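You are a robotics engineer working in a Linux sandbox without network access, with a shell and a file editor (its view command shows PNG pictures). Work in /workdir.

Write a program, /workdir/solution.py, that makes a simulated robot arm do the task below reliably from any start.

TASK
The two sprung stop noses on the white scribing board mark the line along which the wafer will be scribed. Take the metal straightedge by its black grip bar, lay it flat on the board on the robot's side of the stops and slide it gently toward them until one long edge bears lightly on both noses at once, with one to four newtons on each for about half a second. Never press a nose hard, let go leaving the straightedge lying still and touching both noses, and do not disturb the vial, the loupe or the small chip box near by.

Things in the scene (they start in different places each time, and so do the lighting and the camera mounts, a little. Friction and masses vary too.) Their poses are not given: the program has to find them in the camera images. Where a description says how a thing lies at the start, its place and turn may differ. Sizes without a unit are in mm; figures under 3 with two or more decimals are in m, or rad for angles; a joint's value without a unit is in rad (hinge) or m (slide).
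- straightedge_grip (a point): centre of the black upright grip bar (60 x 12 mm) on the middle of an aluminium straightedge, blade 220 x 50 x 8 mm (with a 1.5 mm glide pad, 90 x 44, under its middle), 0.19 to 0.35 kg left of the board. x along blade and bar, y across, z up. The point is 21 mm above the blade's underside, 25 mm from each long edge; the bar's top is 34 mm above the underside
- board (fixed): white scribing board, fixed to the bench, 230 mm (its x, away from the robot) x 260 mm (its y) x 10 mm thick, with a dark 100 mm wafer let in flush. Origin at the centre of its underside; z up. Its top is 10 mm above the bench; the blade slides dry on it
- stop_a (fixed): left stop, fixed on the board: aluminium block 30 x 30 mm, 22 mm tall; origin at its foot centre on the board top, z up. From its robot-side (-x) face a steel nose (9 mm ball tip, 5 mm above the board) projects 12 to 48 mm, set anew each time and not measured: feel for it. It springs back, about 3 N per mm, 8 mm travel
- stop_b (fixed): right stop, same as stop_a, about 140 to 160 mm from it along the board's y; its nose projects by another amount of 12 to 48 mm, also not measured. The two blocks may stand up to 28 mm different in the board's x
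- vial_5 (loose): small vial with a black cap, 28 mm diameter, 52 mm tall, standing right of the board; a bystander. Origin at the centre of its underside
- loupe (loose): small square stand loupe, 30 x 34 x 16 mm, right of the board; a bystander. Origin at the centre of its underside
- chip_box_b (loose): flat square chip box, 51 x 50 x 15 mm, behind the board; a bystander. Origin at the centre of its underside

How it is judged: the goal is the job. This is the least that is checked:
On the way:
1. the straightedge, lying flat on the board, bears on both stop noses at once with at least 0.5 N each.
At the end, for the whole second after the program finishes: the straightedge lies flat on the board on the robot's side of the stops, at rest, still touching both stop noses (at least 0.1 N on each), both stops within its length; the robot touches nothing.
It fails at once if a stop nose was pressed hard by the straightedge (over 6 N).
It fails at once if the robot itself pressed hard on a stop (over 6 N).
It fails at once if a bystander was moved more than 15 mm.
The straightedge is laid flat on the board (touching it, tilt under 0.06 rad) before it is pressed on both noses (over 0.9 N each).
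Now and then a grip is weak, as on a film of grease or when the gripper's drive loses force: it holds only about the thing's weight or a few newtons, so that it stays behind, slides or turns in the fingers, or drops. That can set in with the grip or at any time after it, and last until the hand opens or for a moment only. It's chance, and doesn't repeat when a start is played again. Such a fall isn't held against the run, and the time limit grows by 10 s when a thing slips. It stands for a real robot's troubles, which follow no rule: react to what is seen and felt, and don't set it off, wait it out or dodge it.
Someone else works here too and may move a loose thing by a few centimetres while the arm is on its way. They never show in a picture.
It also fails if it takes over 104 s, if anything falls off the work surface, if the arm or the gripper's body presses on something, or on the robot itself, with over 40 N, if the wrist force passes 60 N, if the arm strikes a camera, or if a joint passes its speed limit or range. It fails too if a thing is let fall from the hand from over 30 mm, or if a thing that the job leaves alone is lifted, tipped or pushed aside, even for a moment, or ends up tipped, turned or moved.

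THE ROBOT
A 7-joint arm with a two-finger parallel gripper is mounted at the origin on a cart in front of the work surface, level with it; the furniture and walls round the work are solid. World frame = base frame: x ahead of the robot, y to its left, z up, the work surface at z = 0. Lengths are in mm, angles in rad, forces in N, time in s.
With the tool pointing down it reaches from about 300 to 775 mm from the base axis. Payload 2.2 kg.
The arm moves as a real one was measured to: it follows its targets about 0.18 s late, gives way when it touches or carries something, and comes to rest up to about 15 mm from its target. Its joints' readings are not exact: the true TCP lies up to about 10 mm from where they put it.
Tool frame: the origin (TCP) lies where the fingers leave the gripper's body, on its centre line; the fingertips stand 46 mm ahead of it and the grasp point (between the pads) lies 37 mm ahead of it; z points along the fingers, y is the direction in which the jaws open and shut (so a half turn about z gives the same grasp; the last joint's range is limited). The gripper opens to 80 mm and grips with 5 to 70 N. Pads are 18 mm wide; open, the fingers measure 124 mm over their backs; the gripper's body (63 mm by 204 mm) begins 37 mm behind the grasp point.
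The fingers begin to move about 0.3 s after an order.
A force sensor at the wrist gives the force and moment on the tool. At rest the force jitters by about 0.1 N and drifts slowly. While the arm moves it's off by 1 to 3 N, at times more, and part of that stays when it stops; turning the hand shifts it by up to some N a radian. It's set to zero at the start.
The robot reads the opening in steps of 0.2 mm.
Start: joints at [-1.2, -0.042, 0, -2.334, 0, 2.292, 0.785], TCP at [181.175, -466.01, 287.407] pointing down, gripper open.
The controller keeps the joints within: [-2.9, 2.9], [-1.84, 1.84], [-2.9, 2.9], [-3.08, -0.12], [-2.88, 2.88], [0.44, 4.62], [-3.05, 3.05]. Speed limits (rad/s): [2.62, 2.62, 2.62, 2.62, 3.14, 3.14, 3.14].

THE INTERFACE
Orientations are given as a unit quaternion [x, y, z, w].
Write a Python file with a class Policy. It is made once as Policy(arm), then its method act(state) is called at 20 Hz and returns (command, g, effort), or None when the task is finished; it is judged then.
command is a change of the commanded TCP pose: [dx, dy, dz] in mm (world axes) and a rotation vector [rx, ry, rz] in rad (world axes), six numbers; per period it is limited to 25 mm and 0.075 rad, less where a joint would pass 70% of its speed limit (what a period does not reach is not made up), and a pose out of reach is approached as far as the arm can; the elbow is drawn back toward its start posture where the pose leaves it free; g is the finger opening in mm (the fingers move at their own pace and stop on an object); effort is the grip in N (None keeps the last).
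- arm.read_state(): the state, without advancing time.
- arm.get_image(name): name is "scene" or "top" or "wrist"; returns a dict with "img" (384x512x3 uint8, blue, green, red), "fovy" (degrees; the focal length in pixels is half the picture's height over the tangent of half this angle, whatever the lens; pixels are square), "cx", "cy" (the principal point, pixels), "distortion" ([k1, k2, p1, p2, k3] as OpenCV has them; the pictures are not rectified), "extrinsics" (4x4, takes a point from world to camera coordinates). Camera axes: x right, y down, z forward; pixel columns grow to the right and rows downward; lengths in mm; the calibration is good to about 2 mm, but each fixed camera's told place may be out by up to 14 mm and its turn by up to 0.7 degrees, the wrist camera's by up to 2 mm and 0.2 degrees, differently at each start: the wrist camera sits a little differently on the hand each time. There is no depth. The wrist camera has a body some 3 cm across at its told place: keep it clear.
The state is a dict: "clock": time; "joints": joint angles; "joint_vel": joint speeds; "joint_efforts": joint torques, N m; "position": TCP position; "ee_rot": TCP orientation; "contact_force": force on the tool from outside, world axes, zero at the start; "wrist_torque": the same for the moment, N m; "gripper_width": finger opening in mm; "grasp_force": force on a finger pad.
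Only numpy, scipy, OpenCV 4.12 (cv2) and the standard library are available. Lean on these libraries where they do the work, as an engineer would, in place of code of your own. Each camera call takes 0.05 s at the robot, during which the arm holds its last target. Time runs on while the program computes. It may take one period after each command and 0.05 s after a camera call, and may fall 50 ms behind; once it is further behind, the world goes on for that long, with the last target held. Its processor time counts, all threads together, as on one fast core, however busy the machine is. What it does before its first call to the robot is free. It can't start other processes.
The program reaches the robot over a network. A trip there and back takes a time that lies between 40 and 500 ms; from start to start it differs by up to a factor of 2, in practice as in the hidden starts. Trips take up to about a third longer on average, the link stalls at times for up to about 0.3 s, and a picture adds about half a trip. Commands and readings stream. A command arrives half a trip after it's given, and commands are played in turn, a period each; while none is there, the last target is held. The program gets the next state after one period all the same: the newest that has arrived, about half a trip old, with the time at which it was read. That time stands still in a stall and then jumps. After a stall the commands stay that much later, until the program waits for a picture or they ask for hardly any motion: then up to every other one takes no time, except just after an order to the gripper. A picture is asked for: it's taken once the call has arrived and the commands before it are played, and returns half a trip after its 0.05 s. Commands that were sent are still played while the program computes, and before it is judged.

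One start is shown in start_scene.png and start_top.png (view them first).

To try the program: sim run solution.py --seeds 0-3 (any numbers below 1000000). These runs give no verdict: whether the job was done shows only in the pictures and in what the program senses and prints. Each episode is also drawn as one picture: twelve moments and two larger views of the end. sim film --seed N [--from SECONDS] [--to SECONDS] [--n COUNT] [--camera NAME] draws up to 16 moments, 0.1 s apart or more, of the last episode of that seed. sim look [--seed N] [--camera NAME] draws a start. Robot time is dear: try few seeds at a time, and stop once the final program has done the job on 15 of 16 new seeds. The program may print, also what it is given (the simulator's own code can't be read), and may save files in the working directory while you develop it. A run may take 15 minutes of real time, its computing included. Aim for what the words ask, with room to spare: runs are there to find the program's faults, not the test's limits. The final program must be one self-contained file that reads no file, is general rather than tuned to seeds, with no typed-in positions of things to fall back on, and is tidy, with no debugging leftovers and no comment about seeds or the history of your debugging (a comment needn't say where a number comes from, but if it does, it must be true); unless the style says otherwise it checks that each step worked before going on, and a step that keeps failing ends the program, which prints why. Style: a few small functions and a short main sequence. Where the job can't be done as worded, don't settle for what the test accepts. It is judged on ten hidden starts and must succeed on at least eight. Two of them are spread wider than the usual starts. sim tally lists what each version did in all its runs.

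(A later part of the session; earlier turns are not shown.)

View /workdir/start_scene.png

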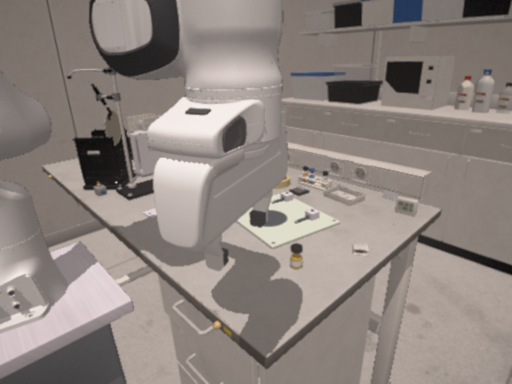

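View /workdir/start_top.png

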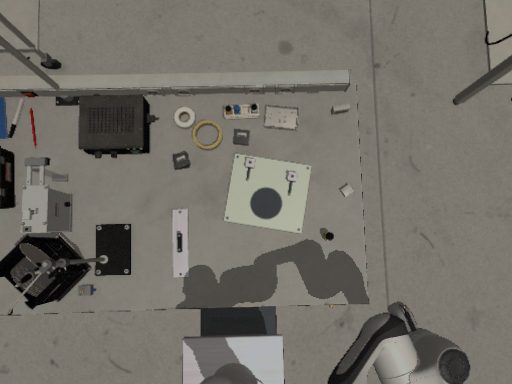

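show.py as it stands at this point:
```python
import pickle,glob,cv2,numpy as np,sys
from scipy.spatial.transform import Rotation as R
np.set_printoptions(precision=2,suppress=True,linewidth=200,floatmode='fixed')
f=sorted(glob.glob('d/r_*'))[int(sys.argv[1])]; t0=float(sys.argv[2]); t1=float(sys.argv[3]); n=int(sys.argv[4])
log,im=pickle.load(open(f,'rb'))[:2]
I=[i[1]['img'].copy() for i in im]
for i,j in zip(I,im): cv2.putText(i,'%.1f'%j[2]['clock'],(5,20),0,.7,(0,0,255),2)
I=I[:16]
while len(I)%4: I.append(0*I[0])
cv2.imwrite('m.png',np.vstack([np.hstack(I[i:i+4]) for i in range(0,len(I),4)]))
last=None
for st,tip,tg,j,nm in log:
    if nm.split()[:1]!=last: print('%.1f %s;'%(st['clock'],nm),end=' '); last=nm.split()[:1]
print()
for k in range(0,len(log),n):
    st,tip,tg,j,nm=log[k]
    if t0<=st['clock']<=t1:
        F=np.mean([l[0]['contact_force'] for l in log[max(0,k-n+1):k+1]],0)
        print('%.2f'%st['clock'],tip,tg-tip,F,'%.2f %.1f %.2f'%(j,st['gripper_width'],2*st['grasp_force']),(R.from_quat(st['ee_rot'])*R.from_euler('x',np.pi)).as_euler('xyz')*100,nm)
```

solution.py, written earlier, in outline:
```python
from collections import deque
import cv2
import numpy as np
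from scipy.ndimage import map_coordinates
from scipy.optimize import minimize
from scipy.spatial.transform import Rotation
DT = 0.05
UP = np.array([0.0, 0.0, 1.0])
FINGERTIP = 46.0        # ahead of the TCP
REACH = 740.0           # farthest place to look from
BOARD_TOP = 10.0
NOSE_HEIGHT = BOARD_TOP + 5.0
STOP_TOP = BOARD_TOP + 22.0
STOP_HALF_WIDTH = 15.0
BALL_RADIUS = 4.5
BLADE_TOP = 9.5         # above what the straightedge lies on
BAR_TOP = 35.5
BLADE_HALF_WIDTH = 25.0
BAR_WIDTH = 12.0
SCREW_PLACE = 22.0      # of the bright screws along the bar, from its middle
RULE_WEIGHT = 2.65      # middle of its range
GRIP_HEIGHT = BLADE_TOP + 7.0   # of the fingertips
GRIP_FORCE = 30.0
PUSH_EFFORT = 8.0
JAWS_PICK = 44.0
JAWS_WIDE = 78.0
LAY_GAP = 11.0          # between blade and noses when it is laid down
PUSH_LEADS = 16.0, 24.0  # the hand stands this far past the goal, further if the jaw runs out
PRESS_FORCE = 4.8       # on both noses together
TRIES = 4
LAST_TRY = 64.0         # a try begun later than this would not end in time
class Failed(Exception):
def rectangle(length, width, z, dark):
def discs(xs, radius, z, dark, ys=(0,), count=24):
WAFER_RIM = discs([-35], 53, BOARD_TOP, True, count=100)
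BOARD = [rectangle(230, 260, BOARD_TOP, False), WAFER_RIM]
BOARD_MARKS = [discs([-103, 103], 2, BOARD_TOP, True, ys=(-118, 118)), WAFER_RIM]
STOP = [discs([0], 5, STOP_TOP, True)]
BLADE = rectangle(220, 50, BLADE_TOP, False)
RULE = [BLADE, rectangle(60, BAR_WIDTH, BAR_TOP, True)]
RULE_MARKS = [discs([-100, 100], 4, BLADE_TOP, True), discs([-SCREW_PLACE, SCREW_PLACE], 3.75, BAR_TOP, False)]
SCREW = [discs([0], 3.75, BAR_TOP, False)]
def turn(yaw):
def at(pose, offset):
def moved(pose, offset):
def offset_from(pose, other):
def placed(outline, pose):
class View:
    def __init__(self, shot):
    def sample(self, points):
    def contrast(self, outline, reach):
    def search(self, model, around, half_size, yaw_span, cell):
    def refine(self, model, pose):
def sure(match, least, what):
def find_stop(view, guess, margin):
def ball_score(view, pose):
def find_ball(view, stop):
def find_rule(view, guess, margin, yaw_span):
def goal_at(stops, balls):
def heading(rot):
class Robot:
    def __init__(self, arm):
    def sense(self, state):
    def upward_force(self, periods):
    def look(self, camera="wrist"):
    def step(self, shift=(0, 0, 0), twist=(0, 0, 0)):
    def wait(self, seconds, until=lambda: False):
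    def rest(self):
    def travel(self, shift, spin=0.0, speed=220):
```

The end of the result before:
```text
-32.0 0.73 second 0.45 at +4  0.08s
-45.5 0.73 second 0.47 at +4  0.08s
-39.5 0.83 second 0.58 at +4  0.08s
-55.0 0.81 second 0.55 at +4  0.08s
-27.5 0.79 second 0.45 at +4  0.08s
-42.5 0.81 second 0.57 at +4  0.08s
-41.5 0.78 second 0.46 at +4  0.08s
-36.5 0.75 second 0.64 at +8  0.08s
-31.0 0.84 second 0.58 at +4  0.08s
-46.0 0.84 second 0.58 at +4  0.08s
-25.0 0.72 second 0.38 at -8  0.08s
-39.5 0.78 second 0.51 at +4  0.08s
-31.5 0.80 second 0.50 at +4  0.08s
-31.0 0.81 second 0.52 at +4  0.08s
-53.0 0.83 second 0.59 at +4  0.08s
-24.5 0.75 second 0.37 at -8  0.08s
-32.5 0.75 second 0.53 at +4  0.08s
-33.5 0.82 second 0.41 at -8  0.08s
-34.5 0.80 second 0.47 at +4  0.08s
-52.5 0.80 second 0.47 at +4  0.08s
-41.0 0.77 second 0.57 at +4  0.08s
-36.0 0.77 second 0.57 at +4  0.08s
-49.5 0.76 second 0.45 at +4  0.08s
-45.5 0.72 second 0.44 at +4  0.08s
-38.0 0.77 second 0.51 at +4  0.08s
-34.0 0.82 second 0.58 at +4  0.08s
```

```bash
cd /workdir; (cat solution.py wrap.txt; cat <<'E'
_ms=measure_stops; _ins=inspect
def gauge(robot,stops,balls):
    for s,b in zip(stops,balls):
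        yield from robot.move(at(s,b+[-10,-62,75]),s[3]+np.pi/2)
        for k in range(8):
            robot.look(); yield from robot.travel(turn(s[3]).apply([1.7,0.6,-0.7]))if k%4==0 else iter([robot.step(turn(s[3]).apply([2,.7,-.6]))])
        yield from robot.travel(15*UP)
def measure_stops(robot,board):
    r=yield from _ms(robot,board); yield from gauge(robot,*r); return r
def inspect(robot,goal,stops,balls):
    yield from _ins(robot,goal,stops,balls); yield from gauge(robot,stops,balls)
E
) > dev2.py; sim run dev2.py --seeds 9; sim run dev2.py --seeds 11
cat > g2.py <<'E'
import pickle,glob,sys
from solution import *
np.set_printoptions(precision=2,suppress=True,linewidth=200)
O=[]
for f in sorted(glob.glob('d/r_*'))[-2:]:
    log,im,S=pickle.load(open(f,'rb'))
    for k in (0,1):
        stop=[s[2] for s in S if s[0]=='a stop'][k]; L=-[s[2] for s in S if s[0]=='a nose'][k][0]; res=.1
        a,b=np.meshgrid(np.arange(-8,14,res),np.arange(-9,9,res))
        def patch(i):
            v=View(im[i][1]); s=v.search(STOP,stop,(16,16),0,.25)[1]
            return np.nan_to_num(v.sample(at(s,np.c_[a.ravel()-L,b.ravel(),np.full(a.size,15.)]).reshape(a.shape+(3,))),nan=4).astype(np.float32)
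        A=[patch(4+8*k+j) for j in range(8)]; B=[patch(-16+8*k+j) for j in range(8)]
        def shift(A,B,x0,x1,mask):
            g=lambda I:(lambda d:(d/(np.hypot(*d)+.01)).transpose(1,2,0).astype(np.float32))(np.array(np.gradient(cv2.GaussianBlur(I,(0,0),1.5))))
            T=g(A)[25:-25,x0:x1]*mask[25:-25,x0:x1,None]
            m=cv2.matchTemplate(np.pad(g(B),((0,0),(20,20),(0,0)))[5:-5,x0:x1+40],T.astype(np.float32),cv2.TM_CCORR)
            y,x=np.unravel_index(m.argmax(),m.shape); x=min(max(x,1),39); l,c,r=m[y,x-1:x+2]
            return (x-20+.5*(l-r)/(l-2*c+r))*res
        N=[]
        for p in A:
            e=90+np.gradient(cv2.GaussianBlur(p,(0,0),2)[60:120].mean(0))[90:160].argmin()
            Y,X=np.mgrid[:180,:220]; rr=np.hypot(X-(e-48),Y-90)
            bm=((rr>34)&(rr<56)&(X<e-24)&(X>e-84))*1.; sm=((abs(X-e)<9)&(abs(Y-90)>20)&(abs(Y-90)<48))*1.
            N.append([3*(shift(p,q,5,e,bm)-shift(p,q,e-10,e+10,sm)) for q in B])
        N=np.array(N); print('ba'[k],'%.2f N'%N.mean(),N.mean(0),N.mean(1))
        O.append(np.hstack([np.exp(x) for x in (A[0],A[7],np.mean(A,0),B[0],B[7],np.mean(B,0))]))
cv2.imwrite('n.png',np.clip(np.vstack(O),0,255).astype(np.uint8))
E
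python3 g2.py
```

View /workdir/n.png

```text
seed 9: ran (86.6 s, 1.48 s of it while the program computed)
  peaks (forces smoothed over 0.04 s; joint_speed as a share of its limit): {'wrist_N': 12.91, 'joint_speed': 0.51}; upsets: ['straightedge was moved 22 mm at 21.0 s']
  printed:
    offset [262.014  60.281 -13.438  -1.634]
    Pressed on the two noses with 4.5 N in all.
    offset [-3.347 -0.488 -0.341  0.003]
    The straightedge lies against both noses.
    scores [0.82, 0.8, 0.83, 0.77, 0.9, 0.88, 0.86, 0.72, 0.86, 0.78, 0.81, 0.83, 0.96, 0.83, 0.91, 0.86] mu 0.59 jaws min 25.5 pad max 10.4
seed 9 drawn, picture: /workdir/pics/film_20_9.png
1 run
seed 11: ran (87.6 s, 1.48 s of it while the program computed)
  peaks (forces smoothed over 0.04 s; joint_speed as a share of its limit): {'wrist_N': 13.77, 'joint_speed': 0.45}
  printed:
    offset [345.578 126.953 -13.567  -1.094]
    Pressed on the two noses with 4.5 N in all.
    offset [-2.013 -0.629 -1.335 -0.002]
    The straightedge lies against both noses.
    scores [0.87, 0.79, 0.85, 0.84, 0.91, 0.84, 0.86, 0.77, 0.85, 0.77, 0.89, 0.88, 0.97, 0.89, 0.91, 0.84] mu 0.58 jaws min 29.4 pad max 10.9
seed 11 drawn, picture: /workdir/pics/film_21_11.png
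1 run
b 0.76 N [0.67 0.54 0.48 1.02 0.6  0.85 0.92 1.  ] [0.93 0.93 0.87 0.68 0.84 0.65 0.52 0.65]
a 0.30 N [0.2  0.11 0.12 0.26 0.51 0.43 0.42 0.38] [0.28 0.24 0.2  0.36 0.43 0.32 0.22 0.37]
b 0.80 N [0.78 0.6  0.76 0.72 0.99 0.78 0.91 0.9 ] [1.21 1.1  1.05 1.13 0.67 0.37 0.39 0.52]
a 0.82 N [0.91 1.04 1.   0.66 0.47 0.99 0.86 0.6 ] [0.85 0.89 0.88 0.52 1.1  0.96 0.87 0.45]
```

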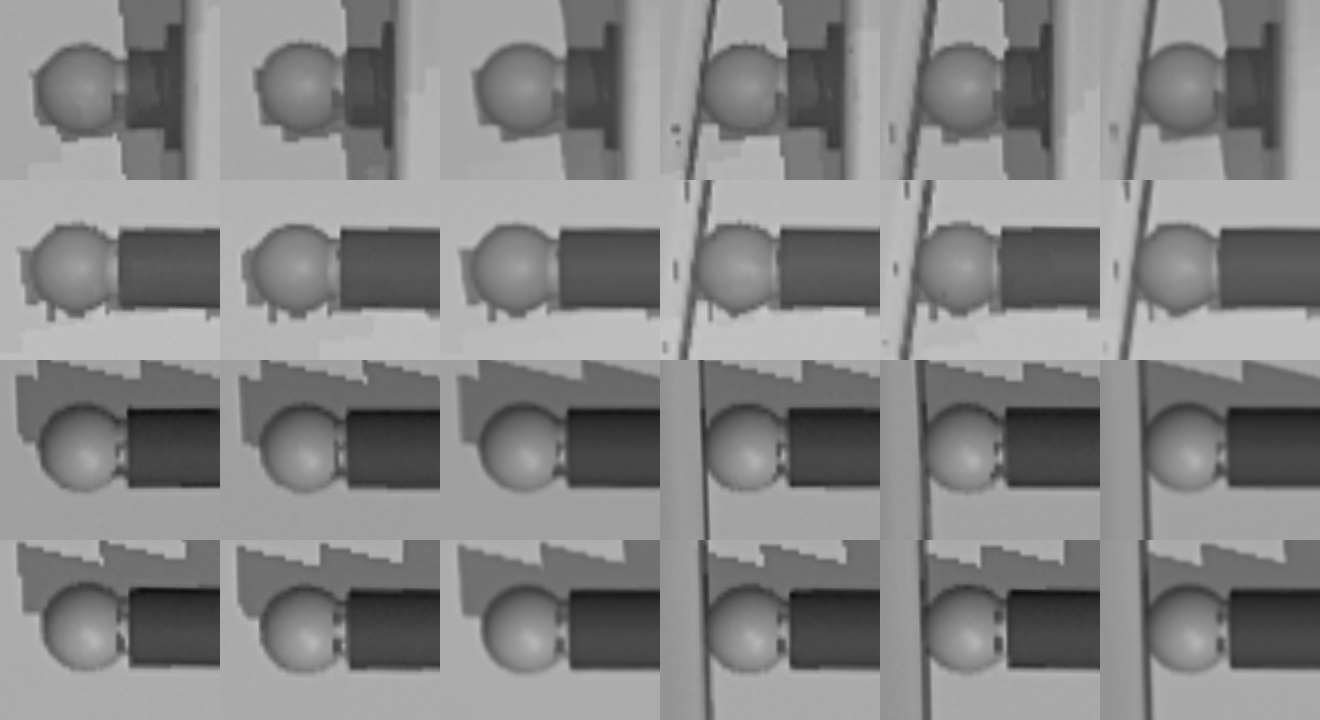

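```bash
cd /workdir; sim run dev2.py --seeds 8; python3 g2.py | tail -2; cp n.png n8.png
for cfg in "170 12" "60 13"; do set -- $cfg; (cat solution.py wrap.txt; cat <<E
_lay=lay; _G=[]
def lay(robot,goal):
    _G.append(goal); yield from _lay(robot,goal)
_P2=Policy
class Policy(_P2):
    n=0
    def act(s,st):
        r=super().act(st)
        if r and _G and s.n<5 and (s.n or np.linalg.norm(s.robot.target[:2]-_G[0][:2])<$1):
            s.n+=1; return r[0],24,r[2]
        return r
E
) > dev3.py; sim run dev3.py --seeds $2; python3 show.py -1 0 0 1; cp m.png m$2.png; done
```

View /workdir/m12.png

View /workdir/m13.png

```text
seed 8: ran (86.8 s, 1.48 s of it while the program computed)
  peaks (forces smoothed over 0.04 s; joint_speed as a share of its limit): {'wrist_N': 13.23, 'joint_speed': 0.5}; upsets: ['straightedge was moved 16 mm at 21.2 s']
  printed:
    offset [246.884 111.592 -13.419  -1.672]
    Pressed on the two noses with 4.5 N in all.
    offset [-3.196 -0.105 -0.449 -0.003]
    The straightedge lies against both noses.
    scores [0.82, 0.76, 0.82, 0.8, 0.92, 0.89, 0.85, 0.8, 0.89, 0.81, 0.89, 0.88, 0.96, 0.89, 0.92, 0.87] mu 0.60 jaws min 24.8 pad max 10.7
seed 8 drawn, picture: /workdir/pics/film_22_8.png
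1 run
b 0.87 N [0.73 0.68 0.79 0.99 0.91 0.95 1.06 0.88] [1.1  0.99 0.87 0.8  0.88 0.77 0.66 0.91]
a 1.11 N [1.14 0.92 0.93 1.16 1.32 1.27 0.93 1.24] [1.12 1.16 1.12 1.16 1.04 1.06 0.98 1.25]
seed 12: ran (79.77 s, 1.99 s of it while the program computed)
  peaks (forces smoothed over 0.04 s; joint_speed as a share of its limit): {'wrist_N': 12.52, 'joint_speed': 0.51}
  printed:
    offset [197.717 160.322 -14.055  -1.262]
    At 24 s: the straightedge slipped out of the fingers.
    offset [103.132  95.34   -3.72   -0.763]
    Pressed on the two noses with 4.5 N in all.
    offset [-2.971 -0.055 -1.068 -0.007]
    The straightedge lies against both noses.
    scores [0.83, 0.83, 0.88, 0.84, 0.92, 0.86, 0.85, 0.82, 0.87, 0.61, 0.89, 0.89, 0.97, 0.9, 0.9, 0.97, 0.9, 0.92, 0.86] mu 0.54 jaws min 29.0 pad max 10.1
seed 12 drawn, picture: /workdir/pics/film_23_12.png
1 run
0.0 measure_stops/look_from/move/travel; 4.0 measure_stops/look_from/move/rest; 4.8 measure_stops/look_from/move/travel; 6.3 measure_stops/look_from/move/rest; 7.1 measure_stops/look_from/move/travel; 8.4 measure_stops/look_from/move/rest; 9.2 locate_rule/look_from/move/travel; 11.3 locate_rule/look_from/move/rest; 12.0 locate_rule/look_from/move/travel; 13.4 locate_rule/look_from/move/rest; 14.2 straddle/move/travel; 15.3 straddle/move/rest; 16.0 straddle/settle; 17.1 straddle/descend; 18.8 straddle/settle; 19.9 grip/wait; 21.3 lay/lay/travel; 22.5 lay/lay/move/travel; 24.3 withdraw/open/wait; 25.3 withdraw/travel; 26.3 locate_rule/look_from/move/travel; 27.1 locate_rule/look_from/move/rest; 27.8 locate_rule/look_from/move/travel; 29.4 locate_rule/look_from/move/rest; 30.2 straddle/move/travel; 31.2 straddle/move/rest; 31.9 straddle/settle; 33.0 straddle/descend; 34.7 straddle/settle; 35.2 grip/wait; 36.6 lay/lay/travel; 37.8 lay/lay/move/travel; 39.1 lay/lay/move/rest; 39.9 lay/lay/settle; 41.4 lay/lay/descend; 45.4 lay/lay/descend/travel; 45.9 slide/slide/open/wait; 47.0 slide/slide/settle; 49.5 slide/slide/rest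; 50.2 slide/slide/press/press mu0.40 L-1.07; 65.4 slide/slide/ease_off; 73.6 slide/wait; 74.1 withdraw/open/wait; 75.3 withdraw/travel; 76.3 inspect/look_from/move/travel; 77.3 inspect/look_from/move/rest; 78.0 ; 
0.00 [ 180.72 -464.82  240.41] [ 0.26  0.22 -0.03] [0.00 0.00 0.00] 80.61 80.6 0.00 [   0.00    0.25 -120.01] measure_stops/look_from/move/travel
seed 13: ran (76.68 s, 1.97 s of it while the program computed)
  peaks (forces smoothed over 0.04 s; joint_speed as a share of its limit): {'wrist_N': 12.22, 'joint_speed': 0.52}; upsets: ['straightedge was moved 32 mm at 10.3 s']
  printed:
    offset [236.261 169.964 -13.328  -1.369]
    At 24 s: the straightedge slipped out of the fingers.
    offset [21.209 39.701 -0.912 -0.196]
    Pressed on the two noses with 4.4 N in all.
    offset [-2.768 -0.299 -0.383  0.002]
    The straightedge lies against both noses.
    scores [0.87, 0.81, 0.85, 0.79, 0.92, 0.84, 0.83, 0.78, 0.85, 0.77, 0.84, 0.85, 0.96, 0.86, 0.86, 0.96, 0.85, 0.9, 0.82] mu 0.60 jaws min 30.6 pad max 10.1
seed 13 drawn, picture: /workdir/pics/film_24_13.png
1 run
0.0 measure_stops/look_from/move/travel; 4.2 measure_stops/look_from/move/rest; 4.9 measure_stops/look_from/move/travel; 6.4 measure_stops/look_from/move/rest; 7.1 measure_stops/look_from/move/travel; 8.4 measure_stops/look_from/move/rest; 9.2 locate_rule/look_from/move/travel; 11.2 locate_rule/look_from/move/rest; 12.0 locate_rule/look_from/move/travel; 13.4 locate_rule/look_from/move/rest; 14.1 straddle/move/travel; 15.1 straddle/move/rest; 15.8 straddle/descend; 17.7 straddle/settle; 19.1 grip/wait; 20.4 lay/lay/travel; 21.5 lay/lay/move/travel; 24.0 lay/lay/move/rest; 24.5 withdraw/open/wait; 25.6 withdraw/travel; 26.6 locate_rule/look_from/move/travel; 27.3 locate_rule/look_from/move/rest; 28.1 locate_rule/look_from/move/travel; 29.7 locate_rule/look_from/move/rest; 30.4 straddle/move/travel; 31.4 straddle/move/rest; 32.1 straddle/descend; 33.9 straddle/settle; 34.4 grip/wait; 35.7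 lay/lay/travel; 36.9 lay/lay/move/travel; 37.5 lay/lay/move/rest; 38.3 lay/lay/settle; 40.0 lay/lay/descend; 43.9 lay/lay/descend/travel; 44.3 slide/slide/open/wait; 45.6 slide/slide/settle; 48.0 slide/slide/rest; 48.7 slide/slide/press/press mu0.40 L-1.06; 63.3 slide/slide/ease_off; 70.6 slide/wait; 71.1 withdraw/open/wait; 72.3 withdraw/travel; 73.3 inspect/look_from/move/travel; 74.3 inspect/look_from/move/rest; 75.0 ; 
0.00 [ 180.73 -464.82  240.43] [ 0.30  0.22 -0.02] [0.00 0.00 0.00] 80.61 80.6 0.00 [   0.00    0.25 -120.00] measure_stops/look_from/move/travel
```

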